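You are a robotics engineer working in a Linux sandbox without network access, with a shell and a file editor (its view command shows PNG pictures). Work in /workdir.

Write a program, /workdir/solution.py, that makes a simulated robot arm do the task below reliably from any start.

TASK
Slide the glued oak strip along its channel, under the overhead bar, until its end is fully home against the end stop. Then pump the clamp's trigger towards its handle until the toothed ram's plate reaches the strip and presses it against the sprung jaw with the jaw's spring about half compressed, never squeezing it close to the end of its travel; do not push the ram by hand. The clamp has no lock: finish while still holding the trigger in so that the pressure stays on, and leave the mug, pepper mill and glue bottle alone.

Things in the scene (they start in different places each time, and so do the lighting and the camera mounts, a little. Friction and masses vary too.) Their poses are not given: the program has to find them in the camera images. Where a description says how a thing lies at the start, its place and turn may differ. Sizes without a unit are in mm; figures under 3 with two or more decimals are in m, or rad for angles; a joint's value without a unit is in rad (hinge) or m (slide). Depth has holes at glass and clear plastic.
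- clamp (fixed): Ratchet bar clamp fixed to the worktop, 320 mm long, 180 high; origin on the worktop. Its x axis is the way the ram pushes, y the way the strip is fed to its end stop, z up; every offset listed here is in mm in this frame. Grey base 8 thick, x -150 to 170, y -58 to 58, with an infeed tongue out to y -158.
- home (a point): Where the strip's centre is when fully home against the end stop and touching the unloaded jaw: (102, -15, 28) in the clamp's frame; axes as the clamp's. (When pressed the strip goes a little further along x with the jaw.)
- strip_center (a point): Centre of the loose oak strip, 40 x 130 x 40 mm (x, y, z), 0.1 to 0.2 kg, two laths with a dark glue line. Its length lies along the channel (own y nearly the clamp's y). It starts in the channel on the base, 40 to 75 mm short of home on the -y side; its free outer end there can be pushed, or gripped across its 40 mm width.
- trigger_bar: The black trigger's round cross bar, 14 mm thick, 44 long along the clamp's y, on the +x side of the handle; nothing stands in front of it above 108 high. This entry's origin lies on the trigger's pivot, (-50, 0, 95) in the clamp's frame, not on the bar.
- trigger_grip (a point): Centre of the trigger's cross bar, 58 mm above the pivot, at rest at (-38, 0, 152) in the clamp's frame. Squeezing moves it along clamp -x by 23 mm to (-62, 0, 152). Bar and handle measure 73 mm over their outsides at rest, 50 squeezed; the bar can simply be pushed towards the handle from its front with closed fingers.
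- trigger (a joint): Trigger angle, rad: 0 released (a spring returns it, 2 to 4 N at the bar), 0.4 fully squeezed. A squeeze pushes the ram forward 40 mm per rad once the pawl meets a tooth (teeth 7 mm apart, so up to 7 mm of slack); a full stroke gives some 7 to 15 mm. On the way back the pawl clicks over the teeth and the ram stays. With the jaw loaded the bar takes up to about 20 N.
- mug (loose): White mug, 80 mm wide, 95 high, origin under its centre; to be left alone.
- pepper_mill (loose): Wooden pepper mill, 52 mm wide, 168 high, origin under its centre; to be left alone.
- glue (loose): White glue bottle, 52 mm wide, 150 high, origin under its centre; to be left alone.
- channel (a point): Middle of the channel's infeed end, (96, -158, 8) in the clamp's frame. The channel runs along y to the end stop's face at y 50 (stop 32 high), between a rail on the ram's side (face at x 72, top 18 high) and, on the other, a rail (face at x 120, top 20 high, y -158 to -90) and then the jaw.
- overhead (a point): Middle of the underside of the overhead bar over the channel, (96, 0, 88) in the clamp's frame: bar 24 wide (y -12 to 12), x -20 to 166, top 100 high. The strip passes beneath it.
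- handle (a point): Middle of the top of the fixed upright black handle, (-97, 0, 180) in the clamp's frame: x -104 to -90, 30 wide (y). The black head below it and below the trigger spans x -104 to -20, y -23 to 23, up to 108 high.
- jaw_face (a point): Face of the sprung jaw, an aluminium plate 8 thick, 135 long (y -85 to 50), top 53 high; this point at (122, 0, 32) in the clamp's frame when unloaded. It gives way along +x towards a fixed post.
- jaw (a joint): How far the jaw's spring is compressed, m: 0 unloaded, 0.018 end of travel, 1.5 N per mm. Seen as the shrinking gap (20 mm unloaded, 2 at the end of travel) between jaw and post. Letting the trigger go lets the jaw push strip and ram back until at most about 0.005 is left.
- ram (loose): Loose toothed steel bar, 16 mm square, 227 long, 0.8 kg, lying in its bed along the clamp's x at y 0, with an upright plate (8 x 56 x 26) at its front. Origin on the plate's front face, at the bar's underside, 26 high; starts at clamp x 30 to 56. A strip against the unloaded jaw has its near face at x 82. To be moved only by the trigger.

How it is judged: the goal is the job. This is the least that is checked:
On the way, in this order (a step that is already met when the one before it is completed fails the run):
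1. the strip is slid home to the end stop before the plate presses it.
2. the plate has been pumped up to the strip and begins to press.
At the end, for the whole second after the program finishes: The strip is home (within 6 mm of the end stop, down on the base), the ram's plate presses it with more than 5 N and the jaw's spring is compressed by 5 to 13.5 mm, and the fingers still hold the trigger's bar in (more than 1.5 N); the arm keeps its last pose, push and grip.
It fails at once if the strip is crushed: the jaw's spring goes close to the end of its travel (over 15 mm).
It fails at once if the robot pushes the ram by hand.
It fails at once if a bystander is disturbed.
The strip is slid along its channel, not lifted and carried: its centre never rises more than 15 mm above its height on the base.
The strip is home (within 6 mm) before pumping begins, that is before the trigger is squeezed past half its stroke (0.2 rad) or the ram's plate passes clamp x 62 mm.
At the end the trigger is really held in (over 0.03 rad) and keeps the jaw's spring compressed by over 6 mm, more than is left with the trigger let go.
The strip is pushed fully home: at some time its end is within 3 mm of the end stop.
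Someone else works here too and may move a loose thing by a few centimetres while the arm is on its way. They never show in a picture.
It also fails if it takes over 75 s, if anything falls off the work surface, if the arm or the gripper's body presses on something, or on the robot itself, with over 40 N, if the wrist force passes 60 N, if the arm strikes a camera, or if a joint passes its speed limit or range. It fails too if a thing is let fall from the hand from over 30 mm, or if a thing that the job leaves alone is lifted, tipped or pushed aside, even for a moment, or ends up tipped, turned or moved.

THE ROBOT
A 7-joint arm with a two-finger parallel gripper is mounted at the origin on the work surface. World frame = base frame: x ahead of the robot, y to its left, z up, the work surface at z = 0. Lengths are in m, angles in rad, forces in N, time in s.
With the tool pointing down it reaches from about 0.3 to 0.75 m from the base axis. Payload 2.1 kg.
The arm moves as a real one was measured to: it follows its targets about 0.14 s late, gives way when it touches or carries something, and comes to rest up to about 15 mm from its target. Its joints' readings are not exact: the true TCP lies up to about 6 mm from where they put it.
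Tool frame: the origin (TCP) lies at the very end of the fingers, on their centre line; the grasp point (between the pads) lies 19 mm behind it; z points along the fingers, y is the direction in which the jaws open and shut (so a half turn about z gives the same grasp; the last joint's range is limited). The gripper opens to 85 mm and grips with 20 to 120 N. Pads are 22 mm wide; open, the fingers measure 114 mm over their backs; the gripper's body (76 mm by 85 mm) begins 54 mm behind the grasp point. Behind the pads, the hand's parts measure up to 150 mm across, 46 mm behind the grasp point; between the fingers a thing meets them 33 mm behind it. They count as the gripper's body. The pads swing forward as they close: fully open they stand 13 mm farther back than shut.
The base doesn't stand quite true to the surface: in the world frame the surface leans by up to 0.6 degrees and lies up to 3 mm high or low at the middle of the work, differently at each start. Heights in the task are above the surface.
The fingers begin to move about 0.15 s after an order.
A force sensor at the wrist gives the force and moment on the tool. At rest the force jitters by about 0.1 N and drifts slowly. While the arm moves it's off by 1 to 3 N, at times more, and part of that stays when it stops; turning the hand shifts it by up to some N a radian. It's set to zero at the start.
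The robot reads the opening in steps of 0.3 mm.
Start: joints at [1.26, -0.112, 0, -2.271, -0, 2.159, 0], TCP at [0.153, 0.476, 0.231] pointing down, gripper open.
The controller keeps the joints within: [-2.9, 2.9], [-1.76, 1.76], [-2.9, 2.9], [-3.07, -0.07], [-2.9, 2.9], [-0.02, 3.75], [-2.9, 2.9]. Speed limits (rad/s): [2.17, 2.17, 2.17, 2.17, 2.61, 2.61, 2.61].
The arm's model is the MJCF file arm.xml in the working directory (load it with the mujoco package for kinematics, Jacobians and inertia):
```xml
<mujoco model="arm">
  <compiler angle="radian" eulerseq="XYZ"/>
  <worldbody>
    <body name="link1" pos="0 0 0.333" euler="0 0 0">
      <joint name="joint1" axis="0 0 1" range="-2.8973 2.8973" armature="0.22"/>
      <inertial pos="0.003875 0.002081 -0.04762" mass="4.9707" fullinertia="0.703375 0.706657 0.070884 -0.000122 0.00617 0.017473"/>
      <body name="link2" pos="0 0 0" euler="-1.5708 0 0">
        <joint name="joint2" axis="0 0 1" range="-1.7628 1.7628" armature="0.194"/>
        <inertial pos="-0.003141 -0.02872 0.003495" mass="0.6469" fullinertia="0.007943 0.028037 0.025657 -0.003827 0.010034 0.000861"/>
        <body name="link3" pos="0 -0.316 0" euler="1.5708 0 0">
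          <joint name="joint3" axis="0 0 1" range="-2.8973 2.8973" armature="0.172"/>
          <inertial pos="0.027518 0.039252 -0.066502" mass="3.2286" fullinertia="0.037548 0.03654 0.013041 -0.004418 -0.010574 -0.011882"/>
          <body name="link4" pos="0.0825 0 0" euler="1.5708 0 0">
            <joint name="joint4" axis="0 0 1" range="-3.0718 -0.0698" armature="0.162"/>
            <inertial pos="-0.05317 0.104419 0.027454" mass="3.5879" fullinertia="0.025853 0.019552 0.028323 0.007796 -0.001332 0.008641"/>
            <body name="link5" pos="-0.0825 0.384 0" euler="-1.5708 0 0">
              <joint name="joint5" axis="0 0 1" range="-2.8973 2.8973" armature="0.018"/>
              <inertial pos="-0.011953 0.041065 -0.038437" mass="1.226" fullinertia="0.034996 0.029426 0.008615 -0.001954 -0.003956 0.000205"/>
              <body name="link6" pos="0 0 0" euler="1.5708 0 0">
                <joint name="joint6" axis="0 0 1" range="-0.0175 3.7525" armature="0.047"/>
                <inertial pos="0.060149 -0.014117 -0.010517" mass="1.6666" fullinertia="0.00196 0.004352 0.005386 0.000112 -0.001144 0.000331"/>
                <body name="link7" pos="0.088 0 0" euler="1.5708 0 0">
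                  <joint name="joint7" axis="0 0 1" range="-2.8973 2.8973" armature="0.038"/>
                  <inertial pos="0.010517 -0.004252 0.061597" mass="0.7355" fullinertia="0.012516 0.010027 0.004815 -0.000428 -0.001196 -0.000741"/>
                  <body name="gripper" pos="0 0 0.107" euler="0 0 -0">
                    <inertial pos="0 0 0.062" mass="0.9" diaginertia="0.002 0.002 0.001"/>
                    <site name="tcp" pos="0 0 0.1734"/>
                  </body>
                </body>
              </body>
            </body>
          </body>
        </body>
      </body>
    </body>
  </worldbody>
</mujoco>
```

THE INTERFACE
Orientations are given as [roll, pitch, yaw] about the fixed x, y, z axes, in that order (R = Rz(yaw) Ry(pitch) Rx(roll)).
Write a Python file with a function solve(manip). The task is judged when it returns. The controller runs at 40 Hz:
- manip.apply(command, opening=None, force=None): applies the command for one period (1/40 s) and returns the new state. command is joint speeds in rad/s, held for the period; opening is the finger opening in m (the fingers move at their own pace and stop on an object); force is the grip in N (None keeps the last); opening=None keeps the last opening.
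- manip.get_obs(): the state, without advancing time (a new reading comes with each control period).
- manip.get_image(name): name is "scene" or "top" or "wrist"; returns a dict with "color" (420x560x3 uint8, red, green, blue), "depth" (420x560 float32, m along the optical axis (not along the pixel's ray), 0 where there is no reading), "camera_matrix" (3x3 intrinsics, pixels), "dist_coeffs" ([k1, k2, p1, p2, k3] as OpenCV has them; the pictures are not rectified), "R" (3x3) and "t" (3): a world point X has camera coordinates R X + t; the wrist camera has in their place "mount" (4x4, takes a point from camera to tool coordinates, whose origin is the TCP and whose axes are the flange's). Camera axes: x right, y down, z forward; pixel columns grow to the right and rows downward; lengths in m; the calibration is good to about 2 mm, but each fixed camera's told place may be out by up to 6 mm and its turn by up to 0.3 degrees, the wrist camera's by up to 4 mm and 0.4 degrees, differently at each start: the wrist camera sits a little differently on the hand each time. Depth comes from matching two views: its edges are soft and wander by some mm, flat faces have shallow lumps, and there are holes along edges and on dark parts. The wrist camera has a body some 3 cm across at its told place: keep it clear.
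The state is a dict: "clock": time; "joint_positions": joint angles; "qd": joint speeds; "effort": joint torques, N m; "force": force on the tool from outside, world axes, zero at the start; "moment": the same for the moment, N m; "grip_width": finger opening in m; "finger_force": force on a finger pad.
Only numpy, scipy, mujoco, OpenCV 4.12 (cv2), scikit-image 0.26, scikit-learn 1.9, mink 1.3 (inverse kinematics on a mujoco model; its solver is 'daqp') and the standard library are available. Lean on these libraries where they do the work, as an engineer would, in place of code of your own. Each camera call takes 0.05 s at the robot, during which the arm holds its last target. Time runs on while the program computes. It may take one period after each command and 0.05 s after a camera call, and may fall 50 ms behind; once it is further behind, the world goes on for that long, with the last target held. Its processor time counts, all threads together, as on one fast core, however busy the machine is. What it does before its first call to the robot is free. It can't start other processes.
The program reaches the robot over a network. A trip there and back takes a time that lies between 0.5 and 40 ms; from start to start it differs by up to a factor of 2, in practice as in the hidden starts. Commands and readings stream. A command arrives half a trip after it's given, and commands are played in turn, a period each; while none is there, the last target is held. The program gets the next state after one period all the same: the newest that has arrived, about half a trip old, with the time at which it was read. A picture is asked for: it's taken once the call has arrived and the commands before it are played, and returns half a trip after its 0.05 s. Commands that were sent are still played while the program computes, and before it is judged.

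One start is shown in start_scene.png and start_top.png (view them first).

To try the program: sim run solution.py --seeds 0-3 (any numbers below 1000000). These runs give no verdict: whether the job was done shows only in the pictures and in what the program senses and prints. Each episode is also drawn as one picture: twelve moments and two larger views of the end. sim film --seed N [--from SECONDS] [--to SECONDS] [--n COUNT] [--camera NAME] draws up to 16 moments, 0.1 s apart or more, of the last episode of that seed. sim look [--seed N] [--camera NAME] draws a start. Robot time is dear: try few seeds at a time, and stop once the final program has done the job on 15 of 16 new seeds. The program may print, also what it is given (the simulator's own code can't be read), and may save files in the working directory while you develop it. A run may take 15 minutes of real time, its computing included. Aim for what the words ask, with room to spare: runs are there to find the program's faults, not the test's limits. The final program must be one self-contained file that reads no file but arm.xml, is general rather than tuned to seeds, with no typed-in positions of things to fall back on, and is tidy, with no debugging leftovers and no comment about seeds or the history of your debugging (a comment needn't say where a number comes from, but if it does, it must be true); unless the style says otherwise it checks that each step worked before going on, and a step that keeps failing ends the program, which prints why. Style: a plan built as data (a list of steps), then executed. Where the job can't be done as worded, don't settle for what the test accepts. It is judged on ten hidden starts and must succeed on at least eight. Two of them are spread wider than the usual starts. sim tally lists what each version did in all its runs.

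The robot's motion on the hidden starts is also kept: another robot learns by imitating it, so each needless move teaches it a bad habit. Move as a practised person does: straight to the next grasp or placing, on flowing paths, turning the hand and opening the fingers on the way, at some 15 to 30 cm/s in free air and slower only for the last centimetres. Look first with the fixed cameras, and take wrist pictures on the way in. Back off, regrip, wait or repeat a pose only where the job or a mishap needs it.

View /workdir/start_scene.png

View /workdir/start_top.png

```bash
cd /workdir; ls -la; sim --help; sim run --help; sim look --help; sim film --help; nproc; python -V
```

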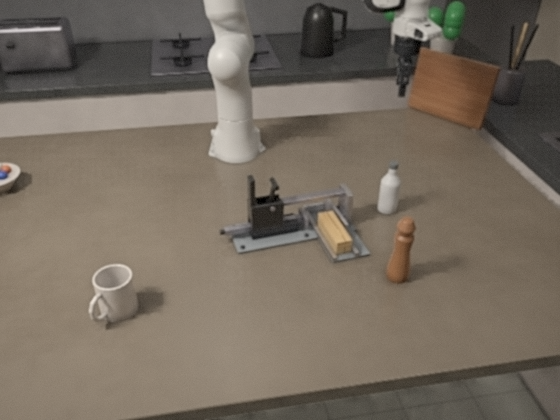

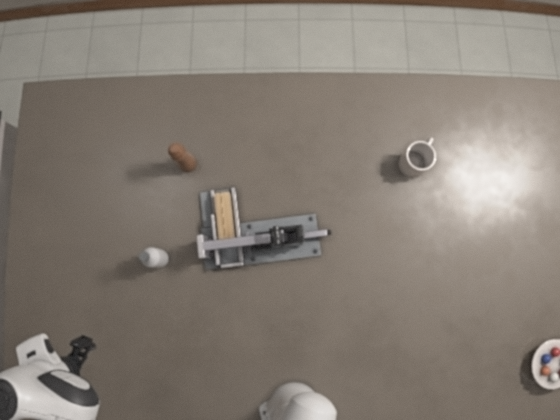

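```text
total 560
drwxr-xr-x  3 agent agent   4096 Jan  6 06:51 .
drwxr-xr-x 23 root  root    4096 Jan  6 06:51 ..
-rw-r--r--  1 agent agent   2529 Jan  1  1970 arm.xml
drwxr-xr-x  2 agent agent   4096 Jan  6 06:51 pics
-rw-r--r--  1 agent agent 291746 Jan  1  1970 start_scene.png
-rw-r--r--  1 agent agent 258614 Jan  1  1970 start_top.png
usage: sim [-h] {run,look,film,tally} ...

positional arguments:
  {run,look,film,tally}

options:
  -h, --help            show this help message and exit
usage: sim run [-h] [--seeds SEEDS] [--film] program

positional arguments:
  program

options:
  -h, --help     show this help message and exit
  --seeds SEEDS
  --film
usage: sim look [-h] [--seed SEED] [--camera CAMERA]

options:
  -h, --help       show this help message and exit
  --seed SEED
  --camera CAMERA
usage: sim film [-h] [--seed SEED] [--from START] [--to STOP] [--n N]
                [--camera CAMERA]

options:
  -h, --help       show this help message and exit
  --seed SEED
  --from START
  --to STOP
  --n N
  --camera CAMERA
4
Python 3.13.15
```

```bash
cd /workdir; mkdir -p data; cat > cap.py <<'E'
import numpy as np, pickle, time, os
def solve(manip):
    o=manip.get_obs()
    d={n:manip.get_image(n) for n in ("scene","top","wrist")}
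    d['obs']=o
    k=len([f for f in os.listdir('data') if f.startswith('s')])
    pickle.dump(d,open(f'data/s{time.time_ns()}.pkl','wb'))
    print(o)
    for n in ("scene","top","wrist"): print(n,{k:v for k,v in d[n].items() if k not in('color','depth')})
E
time sim run cap.py --seeds 0-7 | head -120; ls data pics
```

```text
seed 0: ran (1.46 s)
  peaks (forces smoothed over 0.04 s; joint_speed as a share of its limit): {'wrist_N': 0.04, 'joint_speed': 0.0}
  printed:
    {'clock': 0.0, 'joint_positions': array([ 1.25999702e+00, -1.11101398e-01, -1.04585333e-03, -2.27019919e+00,
           -7.45587773e-08,  2.15913401e+00,  5.90150444e-06]), 'qd': array([-1.23602445e-03, -1.08902592e-03, -1.06864364e-03, -8.41228019e-04,
           -1.72847982e-05,  1.95105508e-03,  3.59301174e-04]), 'effort': array([ 6.72851895e-02, -2.62874365e+01,  2.05482577e-02,  2.23423606e+01,
            5.72695364e-01,  2.43805499e+00, -3.54857685e-02]), 'force': array([0., 0., 0.]), 'moment': array([-0.00392296, -0.00253751, -0.00590075]), 'finger_force': 0.0, 'grip_width': 0.085312}
    scene {'camera_matrix': array([[524.75099826,   0.        , 274.73072403],
           [  0.        , 524.75099826, 217.38957999],
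           [  0.        ,   0.        ,   1.        ]]), 'dist_coeffs': array([0.00658193, 0.        , 0.        , 0.        , 0.        ]), 'R': array([[ 0.1880092 ,  0.98210589,  0.01098003],
           [ 0.57126286, -0.10025202, -0.81462155],
           [-0.79894386,  0.15942883, -0.57988892]]), 't': array([-0.13723706, -0.20288841,  1.74516343])}
    top {'camera_matrix': array([[460.57524322,   0.        , 278.34284607],
           [  0.        , 460.57524322, 207.542915  ],
           [  0.        ,   0.        ,   1.        ]]), 'dist_coeffs': array([-0.15989703,  0.        ,  0.        ,  0.        ,  0.        ]), 'R': array([[-0.0073147 , -0.99996633, -0.00371901],
           [-0.9877705 ,  0.00780462, -0.15571936],
           [ 0.15574314,  0.00253449, -0.98779434]]), 't': array([0.02340362, 0.56445424, 1.18243723])}
    wrist {'camera_matrix': array([[390.28402591,   0.        , 280.0822736 ],
           [  0.        , 390.28402591, 207.03573677],
           [  0.        ,   0.        ,   1.        ]]), 'dist_coeffs': array([-0.05829352,  0.        ,  0.        ,  0.        ,  0.        ]), 'mount': array([[ 3.62793588e-05,  9.45472018e-01,  3.25703333e-01,
            -8.44908725e-02],
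           [-9.99999996e-01,  6.88047072e-06,  9.14146802e-05,
             1.54845366e-02],
           [ 8.41890300e-05, -3.25703335e-01,  9.45472015e-01,
            -1.42341157e-01],
           [ 0.00000000e+00,  0.00000000e+00,  0.00000000e+00,
             1.00000000e+00]])}
seed 1: ran (1.46 s)
  peaks (forces smoothed over 0.04 s; joint_speed as a share of its limit): {'wrist_N': 0.03, 'joint_speed': 0.0}
  printed:
    {'clock': 0.0, 'joint_positions': array([ 1.26000079e+00, -1.11100751e-01, -1.04710050e-03, -2.27020442e+00,
            9.13440446e-07,  2.15914087e+00, -1.48138303e-06]), 'qd': array([-1.05544385e-03, -7.74475607e-05,  1.24215102e-03,  8.84252952e-04,
            8.22404247e-04,  6.55793431e-04,  1.31884666e-04]), 'effort': array([ -0.09521895, -26.07259898,  -0.15348117,  22.42145039,
             0.57957309,   2.45779047,  -0.03480735]), 'force': array([0., 0., 0.]), 'moment': array([ 0.00582292, -0.01332257,  0.00394162]), 'finger_force': 0.0, 'grip_width': 0.085312}
    scene {'camera_matrix': array([[524.75099826,   0.        , 274.73072403],
           [  0.        , 524.75099826, 217.38957999],
           [  0.        ,   0.        ,   1.        ]]), 'dist_coeffs': array([0.00658193, 0.        , 0.        , 0.        , 0.        ]), 'R': array([[ 0.21359865,  0.97690238,  0.00611247],
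           [ 0.54342382, -0.11361487, -0.83173446],
           [-0.81182891,  0.18097902, -0.55514   ]]), 't': array([-0.15908397, -0.19469619,  1.73128548])}
    top {'camera_matrix': array([[460.57524322,   0.        , 278.34284607],
           [  0.        , 460.57524322, 207.542915  ],
           [  0.        ,   0.        ,   1.        ]]), 'dist_coeffs': array([-0.15989703,  0.        ,  0.        ,  0.        ,  0.        ]), 'R': array([[-1.99529601e-02, -9.99795378e-01, -3.32881640e-03],
           [-9.87499794e-01,  2.02280335e-02, -1.56316934e-01],
           [ 1.56352283e-01,  1.68219966e-04, -9.87701339e-01]]), 't': array([0.04581387, 0.56056007, 1.20280653])}
    wrist {'camera_matrix': array([[390.28402591,   0.        , 280.0822736 ],
           [  0.        , 390.28402591, 207.03573677],
           [  0.        ,   0.        ,   1.        ]]), 'dist_coeffs': array([-0.05829352,  0.        ,  0.        ,  0.        ,  0.        ]), 'mount': array([[ 3.62793588e-05,  9.45472018e-01,  3.25703333e-01,
            -8.44909267e-02],
           [-9.99999996e-01,  6.88047072e-06,  9.14146802e-05,
             1.54854935e-02],
           [ 8.41890300e-05, -3.25703335e-01,  9.45472015e-01,
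            -1.42340618e-01],
           [ 0.00000000e+00,  0.00000000e+00,  0.00000000e+00,
             1.00000000e+00]])}
seed 2: ran (1.46 s)
  peaks (forces smoothed over 0.04 s; joint_speed as a share of its limit): {'wrist_N': 0.05, 'joint_speed': 0.0}
  printed:
    {'clock': 0.0, 'joint_positions': array([ 1.26000557e+00, -1.11097097e-01, -1.05006114e-03, -2.27019866e+00,
           -3.23220147e-06,  2.15914660e+00,  9.37711410e-07]), 'qd': array([ 0.00077172, -0.000476  ,  0.0005653 , -0.00168919,  0.00035244,
            0.00029464,  0.00022523]), 'effort': array([  0.10683793, -26.33450409,   0.05790145,  22.32533645,
             0.57376217,   2.43438577,  -0.04162989]), 'force': array([0., 0., 0.]), 'moment': array([ 0.00146648,  0.00765073, -0.00416687]), 'finger_force': 0.0, 'grip_width': 0.085312}
    scene {'camera_matrix': array([[524.75099826,   0.        , 274.73072403],
           [  0.        , 524.75099826, 217.38957999],
           [  0.        ,   0.        ,   1.        ]]), 'dist_coeffs': array([0.00658193, 0.        , 0.        , 0.        , 0.        ]), 'R': array([[ 0.18425941,  0.9828093 , -0.01159094],
           [ 0.56585201, -0.115715  , -0.81634646],
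           [-0.80365414,  0.14386076, -0.57744619]]), 't': array([-0.12067688, -0.21794837,  1.75214703])}
    top {'camera_matrix': array([[460.57524322,   0.        , 278.34284607],
           [  0.        , 460.57524322, 207.542915  ],
           [  0.        ,   0.        ,   1.        ]]), 'dist_coeffs': array([-0.15989703,  0.        ,  0.        ,  0.        ,  0.        ]), 'R': array([[ 0.01440395, -0.99968877,  0.02036889],
           [-0.98672716, -0.01750658, -0.16144047],
           [ 0.16174682, -0.01777316, -0.98667223]]), 't': array([0.01032281, 0.56737379, 1.20356425])}
    wrist {'camera_matrix': array([[390.28402591,   0.        , 280.0822736 ],
           [  0.        , 390.28402591, 207.03573677],
           [  0.        ,   0.        ,   1.        ]]), 'dist_coeffs': array([-0.05829352,  0.        ,  0.        ,  0.        ,  0.        ]), 'mount': array([[ 3.62793588e-05,  9.45472018e-01,  3.25703333e-01,
            -8.44911504e-02],
           [-9.99999996e-01,  6.88047072e-06,  9.14146802e-05,
             1.54878795e-02],
           [ 8.41890300e-05, -3.25703335e-01,  9.45472015e-01,
            -1.42339377e-01],
           [ 0.00000000e+00,  0.00000000e+00,  0.00000000e+00,
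             1.00000000e+00]])}
seed 3: ran (1.46 s)
  peaks (forces smoothed over 0.04 s; joint_speed as a share of its limit): {'wrist_N': 0.03, 'joint_speed': 0.0}
  printed:
    {'clock': 0.0, 'joint_positions': array([ 1.26000236e+00, -1.11098611e-01, -1.06668766e-03, -2.27020016e+00,
            5.92194828e-06,  2.15914238e+00,  2.07338363e-06]), 'qd': array([ 1.28072653e-04,  7.06109386e-04, -3.28197728e-04, -8.53066939e-04,
           -4.51846973e-05, -6.55958178e-04,  5.98532304e-05]), 'effort': array([  0.3500209 , -26.29718884,   0.32126059,  22.3315812 ,
             0.57609568,   2.44024975,  -0.03544024]), 'force': array([0., 0., 0.]), 'moment': array([-0.0038754 , -0.00538751, -0.00823844]), 'finger_force': 0.0, 'grip_width': 0.085312}
    scene {'camera_matrix': array([[524.75099826,   0.        , 274.73072403],
           [  0.        , 524.75099826, 217.38957999],
           [  0.        ,   0.        ,   1.        ]]), 'dist_coeffs': array([0.00658193, 0.        , 0.        , 0.        , 0.        ]), 'R': array([[ 0.18941786,  0.98189535, -0.00154856],
           [ 0.57508024, -0.11221701, -0.81036415],
           [-0.79586657,  0.1526069 , -0.58592452]]), 't': array([-0.12388444, -0.22683077,  1.74922785])}
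    top {'camera_matrix': array([[460.57524322,   0.        , 278.34284607],
           [  0.        , 460.57524322, 207.542915  ],
           [  0.        ,   0.        ,   1.        ]]), 'dist_coeffs': array([-0.15989703,  0.        ,  0.        ,  0.        ,  0.        ]), 'R': array([[ 0.02332111, -0.99968003, -0.00979604],
           [-0.98991203, -0.02172127, -0.14000839],
           [ 0.13975081,  0.01296237, -0.99010186]]), 't': array([0.0339633 , 0.54328833, 1.21218635])}
    wrist {'camera_matrix': array([[390.28402591,   0.        , 280.0822736 ],
           [  0.        , 390.28402591, 207.03573677],
           [  0.        ,   0.        ,   1.        ]]), 'dist_coeffs': array([-0.05829352,  0.        ,  0.        ,  0.        ,  0.        ]), 'mount': array([[ 3.62793588e-05,  9.45472018e-01,  3.25703333e-01,
            -8.44912593e-02],
           [-9.99999996e-01,  6.88047072e-06,  9.14146802e-05,
             1.54855762e-02],
           [ 8.41890300e-05, -3.25703335e-01,  9.45472015e-01,
            -1.42340878e-01],
           [ 0.00000000e+00,  0.00000000e+00,  0.00000000e+00,
             1.00000000e+00]])}
seed 4: ran (1.46 s)
  peaks (forces smoothed over 0.04 s; joint_speed as a share of its limit): {'wrist_N': 0.04, 'joint_speed': 0.0}
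  printed:
    {'clock': 0.0, 'joint_positions': array([ 1.26000176e+00, -1.11100796e-01, -1.04716923e-03, -2.27019846e+00,
            1.79626771e-06,  2.15913850e+00, -5.78138508e-06]), 'qd': array([-3.54846730e-04, -1.73832154e-04, -4.02543596e-04,  8.07362656e-04,
            6.17849438e-04, -1.07045014e-04, -9.64821481e-05]), 'effort': array([-2.40496863e-02, -2.60720384e+01, -8.41716268e-02,  2.24198393e+01,
            5.74283455e-01,  2.46418858e+00, -4.22269060e-02]), 'force': array([0., 0., 0.]), 'moment': array([ 0.01530222, -0.0109907 ,  0.01643284]), 'finger_force': 0.0, 'grip_width': 0.085312}
    scene {'camera_matrix': array([[524.75099826,   0.        , 274.73072403],
           [  0.        , 524.75099826, 217.38957999],
           [  0.        ,   0.        ,   1.        ]]), 'dist_coeffs': array([0.00658193, 0.        , 0.        , 0.        , 0.        ]), 'R': array([[ 0.19067848,  0.98158676, -0.01136465],
           [ 0.54353709, -0.11521127, -0.83144079],
           [-0.81744061,  0.15236075, -0.55549712]]), 't': array([-0.14822907, -0.17173814,  1.75575723])}
data:
s1799218329578692196.pkl
s1799218329662552340.pkl
s1799218330072832919.pkl
s1799218330456168652.pkl
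s1799218334981171321.pkl
s1799218335028116468.pkl
s1799218335048162748.pkl
s1799218335075406124.pkl

pics:

real	0m10.678s
user	0m0.034s
sys	0m0.000s
```

```bash
cd /workdir; cat > v.py <<'E'
import pickle,glob,cv2,numpy as np
D=[pickle.load(open(f,'rb')) for f in sorted(glob.glob('data/s*.pkl'))]
for n in ('top','scene','wrist'):
    im=[d[n]['color'][...,::-1] for d in D]+[np.zeros_like(D[0]['top']['color'])]
    cv2.imwrite(f'{n}.png',np.vstack([np.hstack(im[i*3:i*3+3]) for i in range(3)]))
E
python v.py; sim look --seed 0; sim look --seed 0 --camera foo; ls pics
```

View /workdir/top.png

View /workdir/scene.png

View /workdir/wrist.png

```text
picture: /workdir/pics/look_1.png
look_1.png
refused: cameras: scene, top, wrist
```

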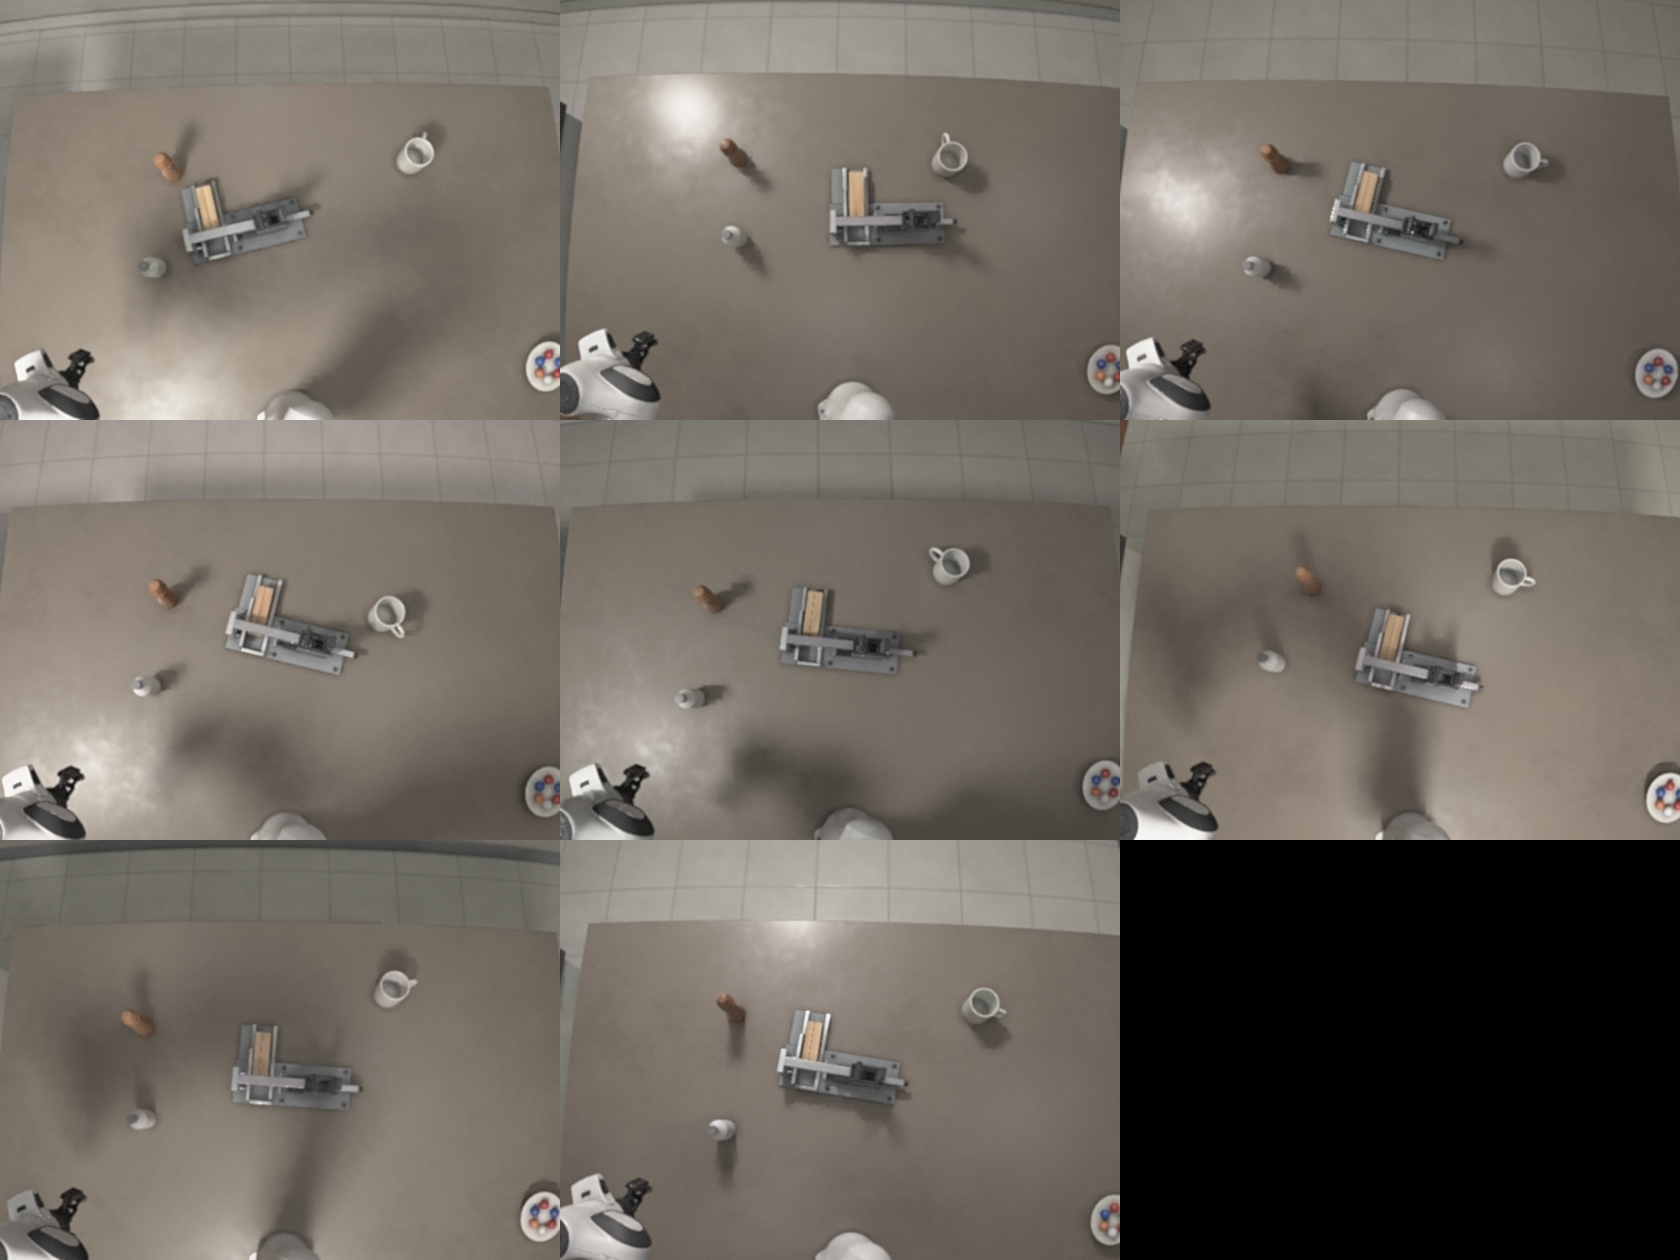

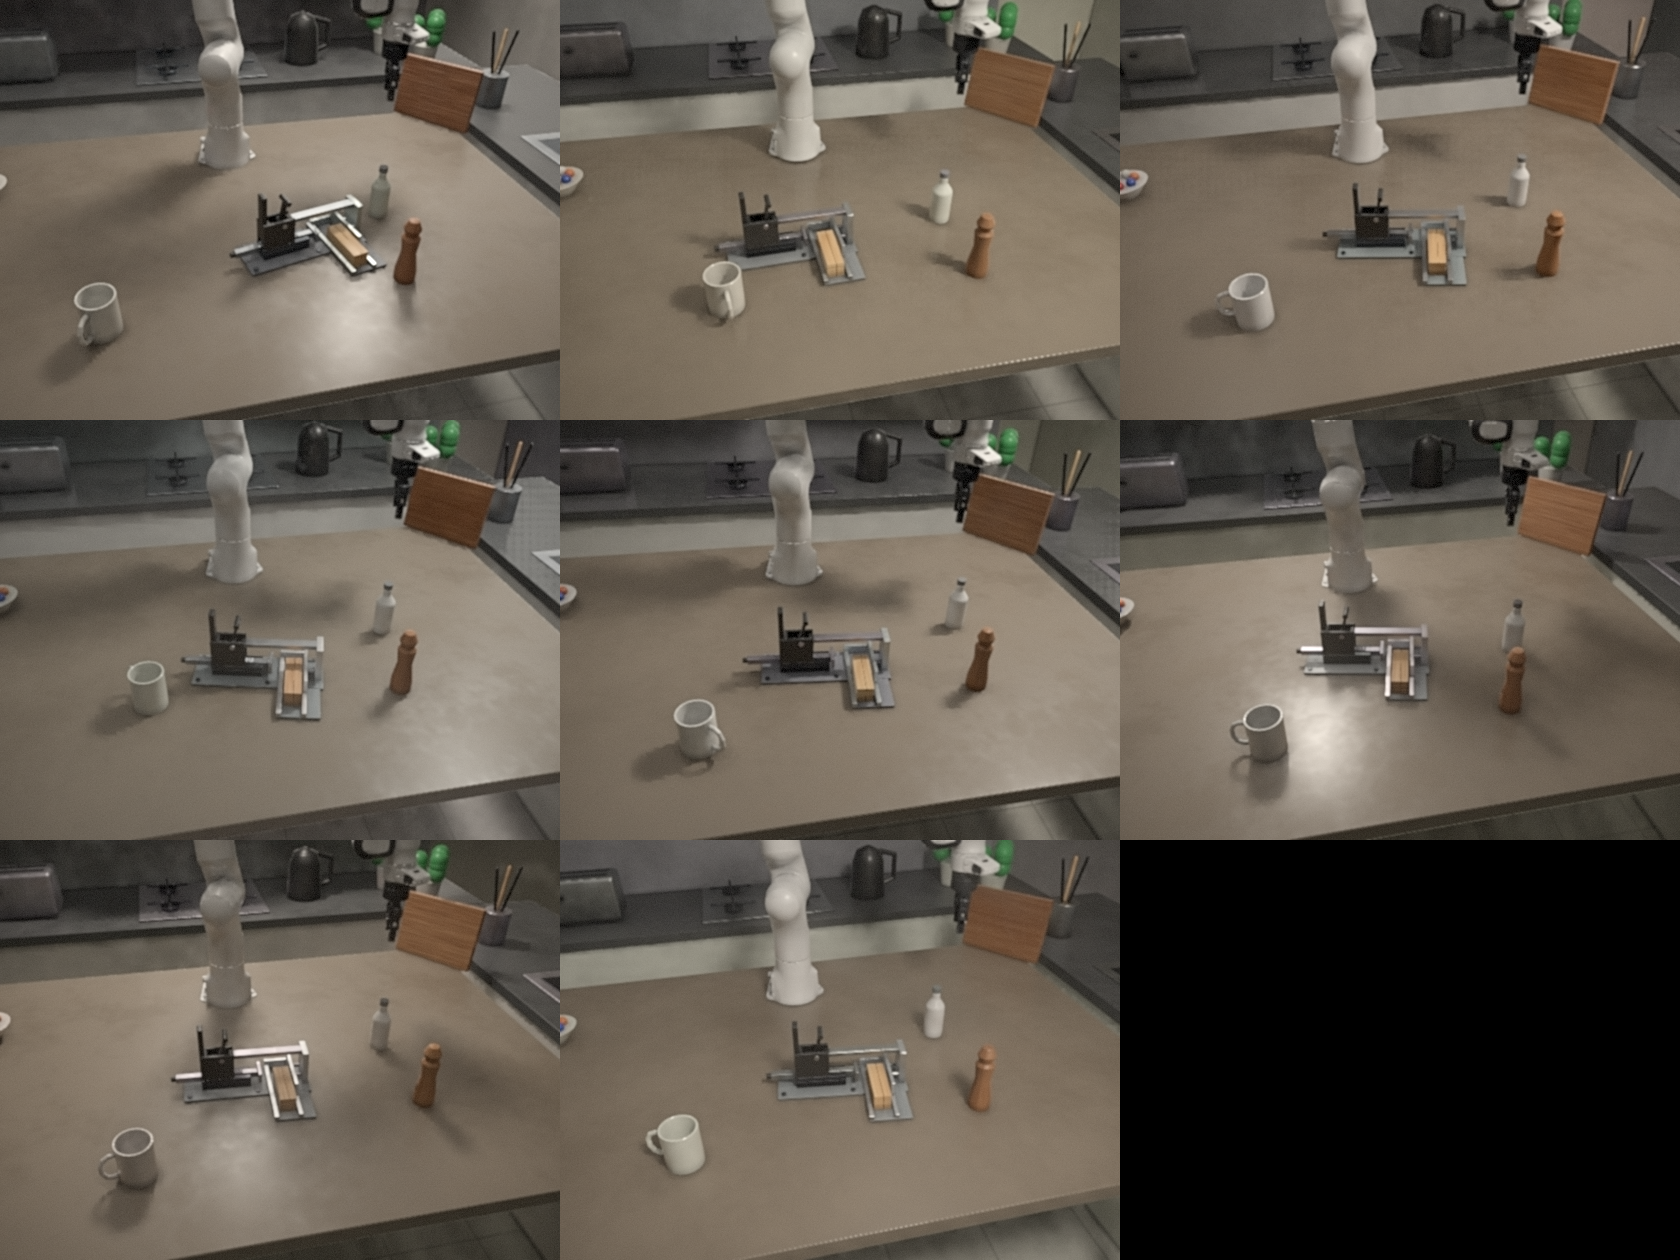

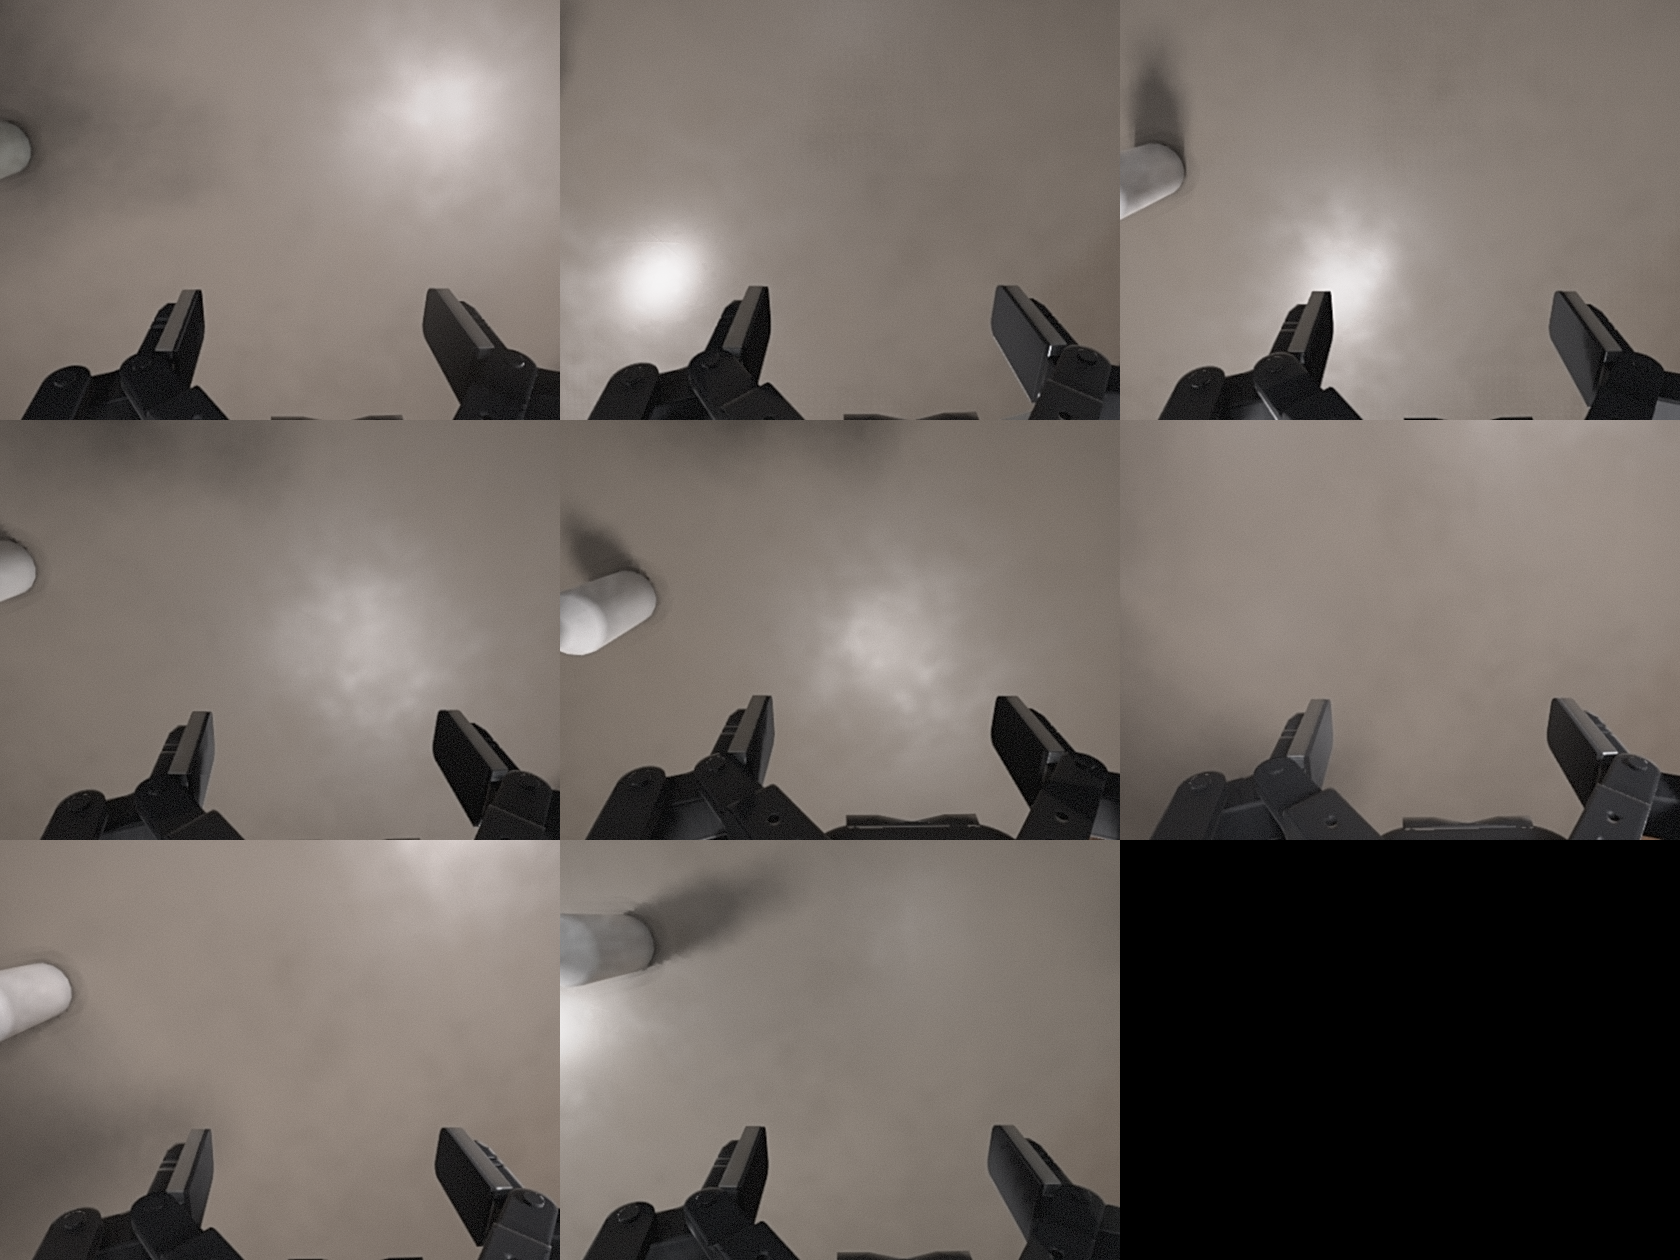

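```bash
cd /workdir; cat > v2.py <<'E'
import pickle,glob,cv2,numpy as np
D=[pickle.load(open(f,'rb')) for f in sorted(glob.glob('data/s*.pkl'))]
def cloud(im):
    v,u=np.nonzero(im['depth']>0)
    n=cv2.undistortPoints(np.c_[u,v].astype(np.float32)[:,None],im['camera_matrix'],im['dist_coeffs'])[:,0]
    P=np.c_[n,np.ones(len(n))]*im['depth'][v,u][:,None]
    return (P-im['t'])@im['R'],im['color'][v,u]
rows=[]
for d in D[:3]:
    r=[]
    for n in('top','scene'):
        P,C=cloud(d[n]); m=(P[:,0]>.3)&(P[:,0]<.8)&(abs(P[:,1]-.05)<.35);P=P[m];C=C[m]
        t=P[abs(P[:,2])<.015];c=np.linalg.lstsq(np.c_[t[:,:2],np.ones(len(t))],t[:,2],rcond=None)[0];print(n,c,np.std(t[:,2]-np.c_[t[:,:2],np.ones(len(t))]@c))
        im=np.zeros((500,700,3),np.uint8)
        col=cv2.applyColorMap(np.clip((P[:,2]+.01)/.19*255,0,255).astype(np.uint8)[:,None],cv2.COLORMAP_TURBO)[:,0]
        for i in np.argsort(P[:,2]): cv2.circle(im,(int((.4-P[i,1])*1000),int((.8-P[i,0])*1000)),1,col[i].tolist(),-1)
        r.append(im)
    rows.append(np.hstack(r))
cv2.imwrite('a.png',np.vstack(rows))
cv2.imwrite('b.png',np.hstack([cv2.resize(D[4]['scene']['color'][170:310,170:350,::-1],None,fx=5,fy=5,interpolation=cv2.INTER_CUBIC),cv2.resize(D[4]['top']['color'][140:280,200:380,::-1],None,fx=5,fy=5,interpolation=cv2.INTER_CUBIC)]))
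E
python v2.py
```

View /workdir/a.png

View /workdir/b.png

```text
top [-0.00862877  0.00626181 -0.00332397] 0.0042652738745441385
scene [-0.00951386  0.00592324  0.00404628] 0.0037275403609859314
top [ 0.00780677 -0.00260499 -0.00120092] 0.003611333316866812
scene [ 0.00522772 -0.00294556 -0.00533604] 0.0043458184406962065
top [ 0.00466934  0.00790877 -0.00180874] 0.003804565406258801
scene [-0.00351377  0.01208454  0.00033544] 0.0039586956392560725
```

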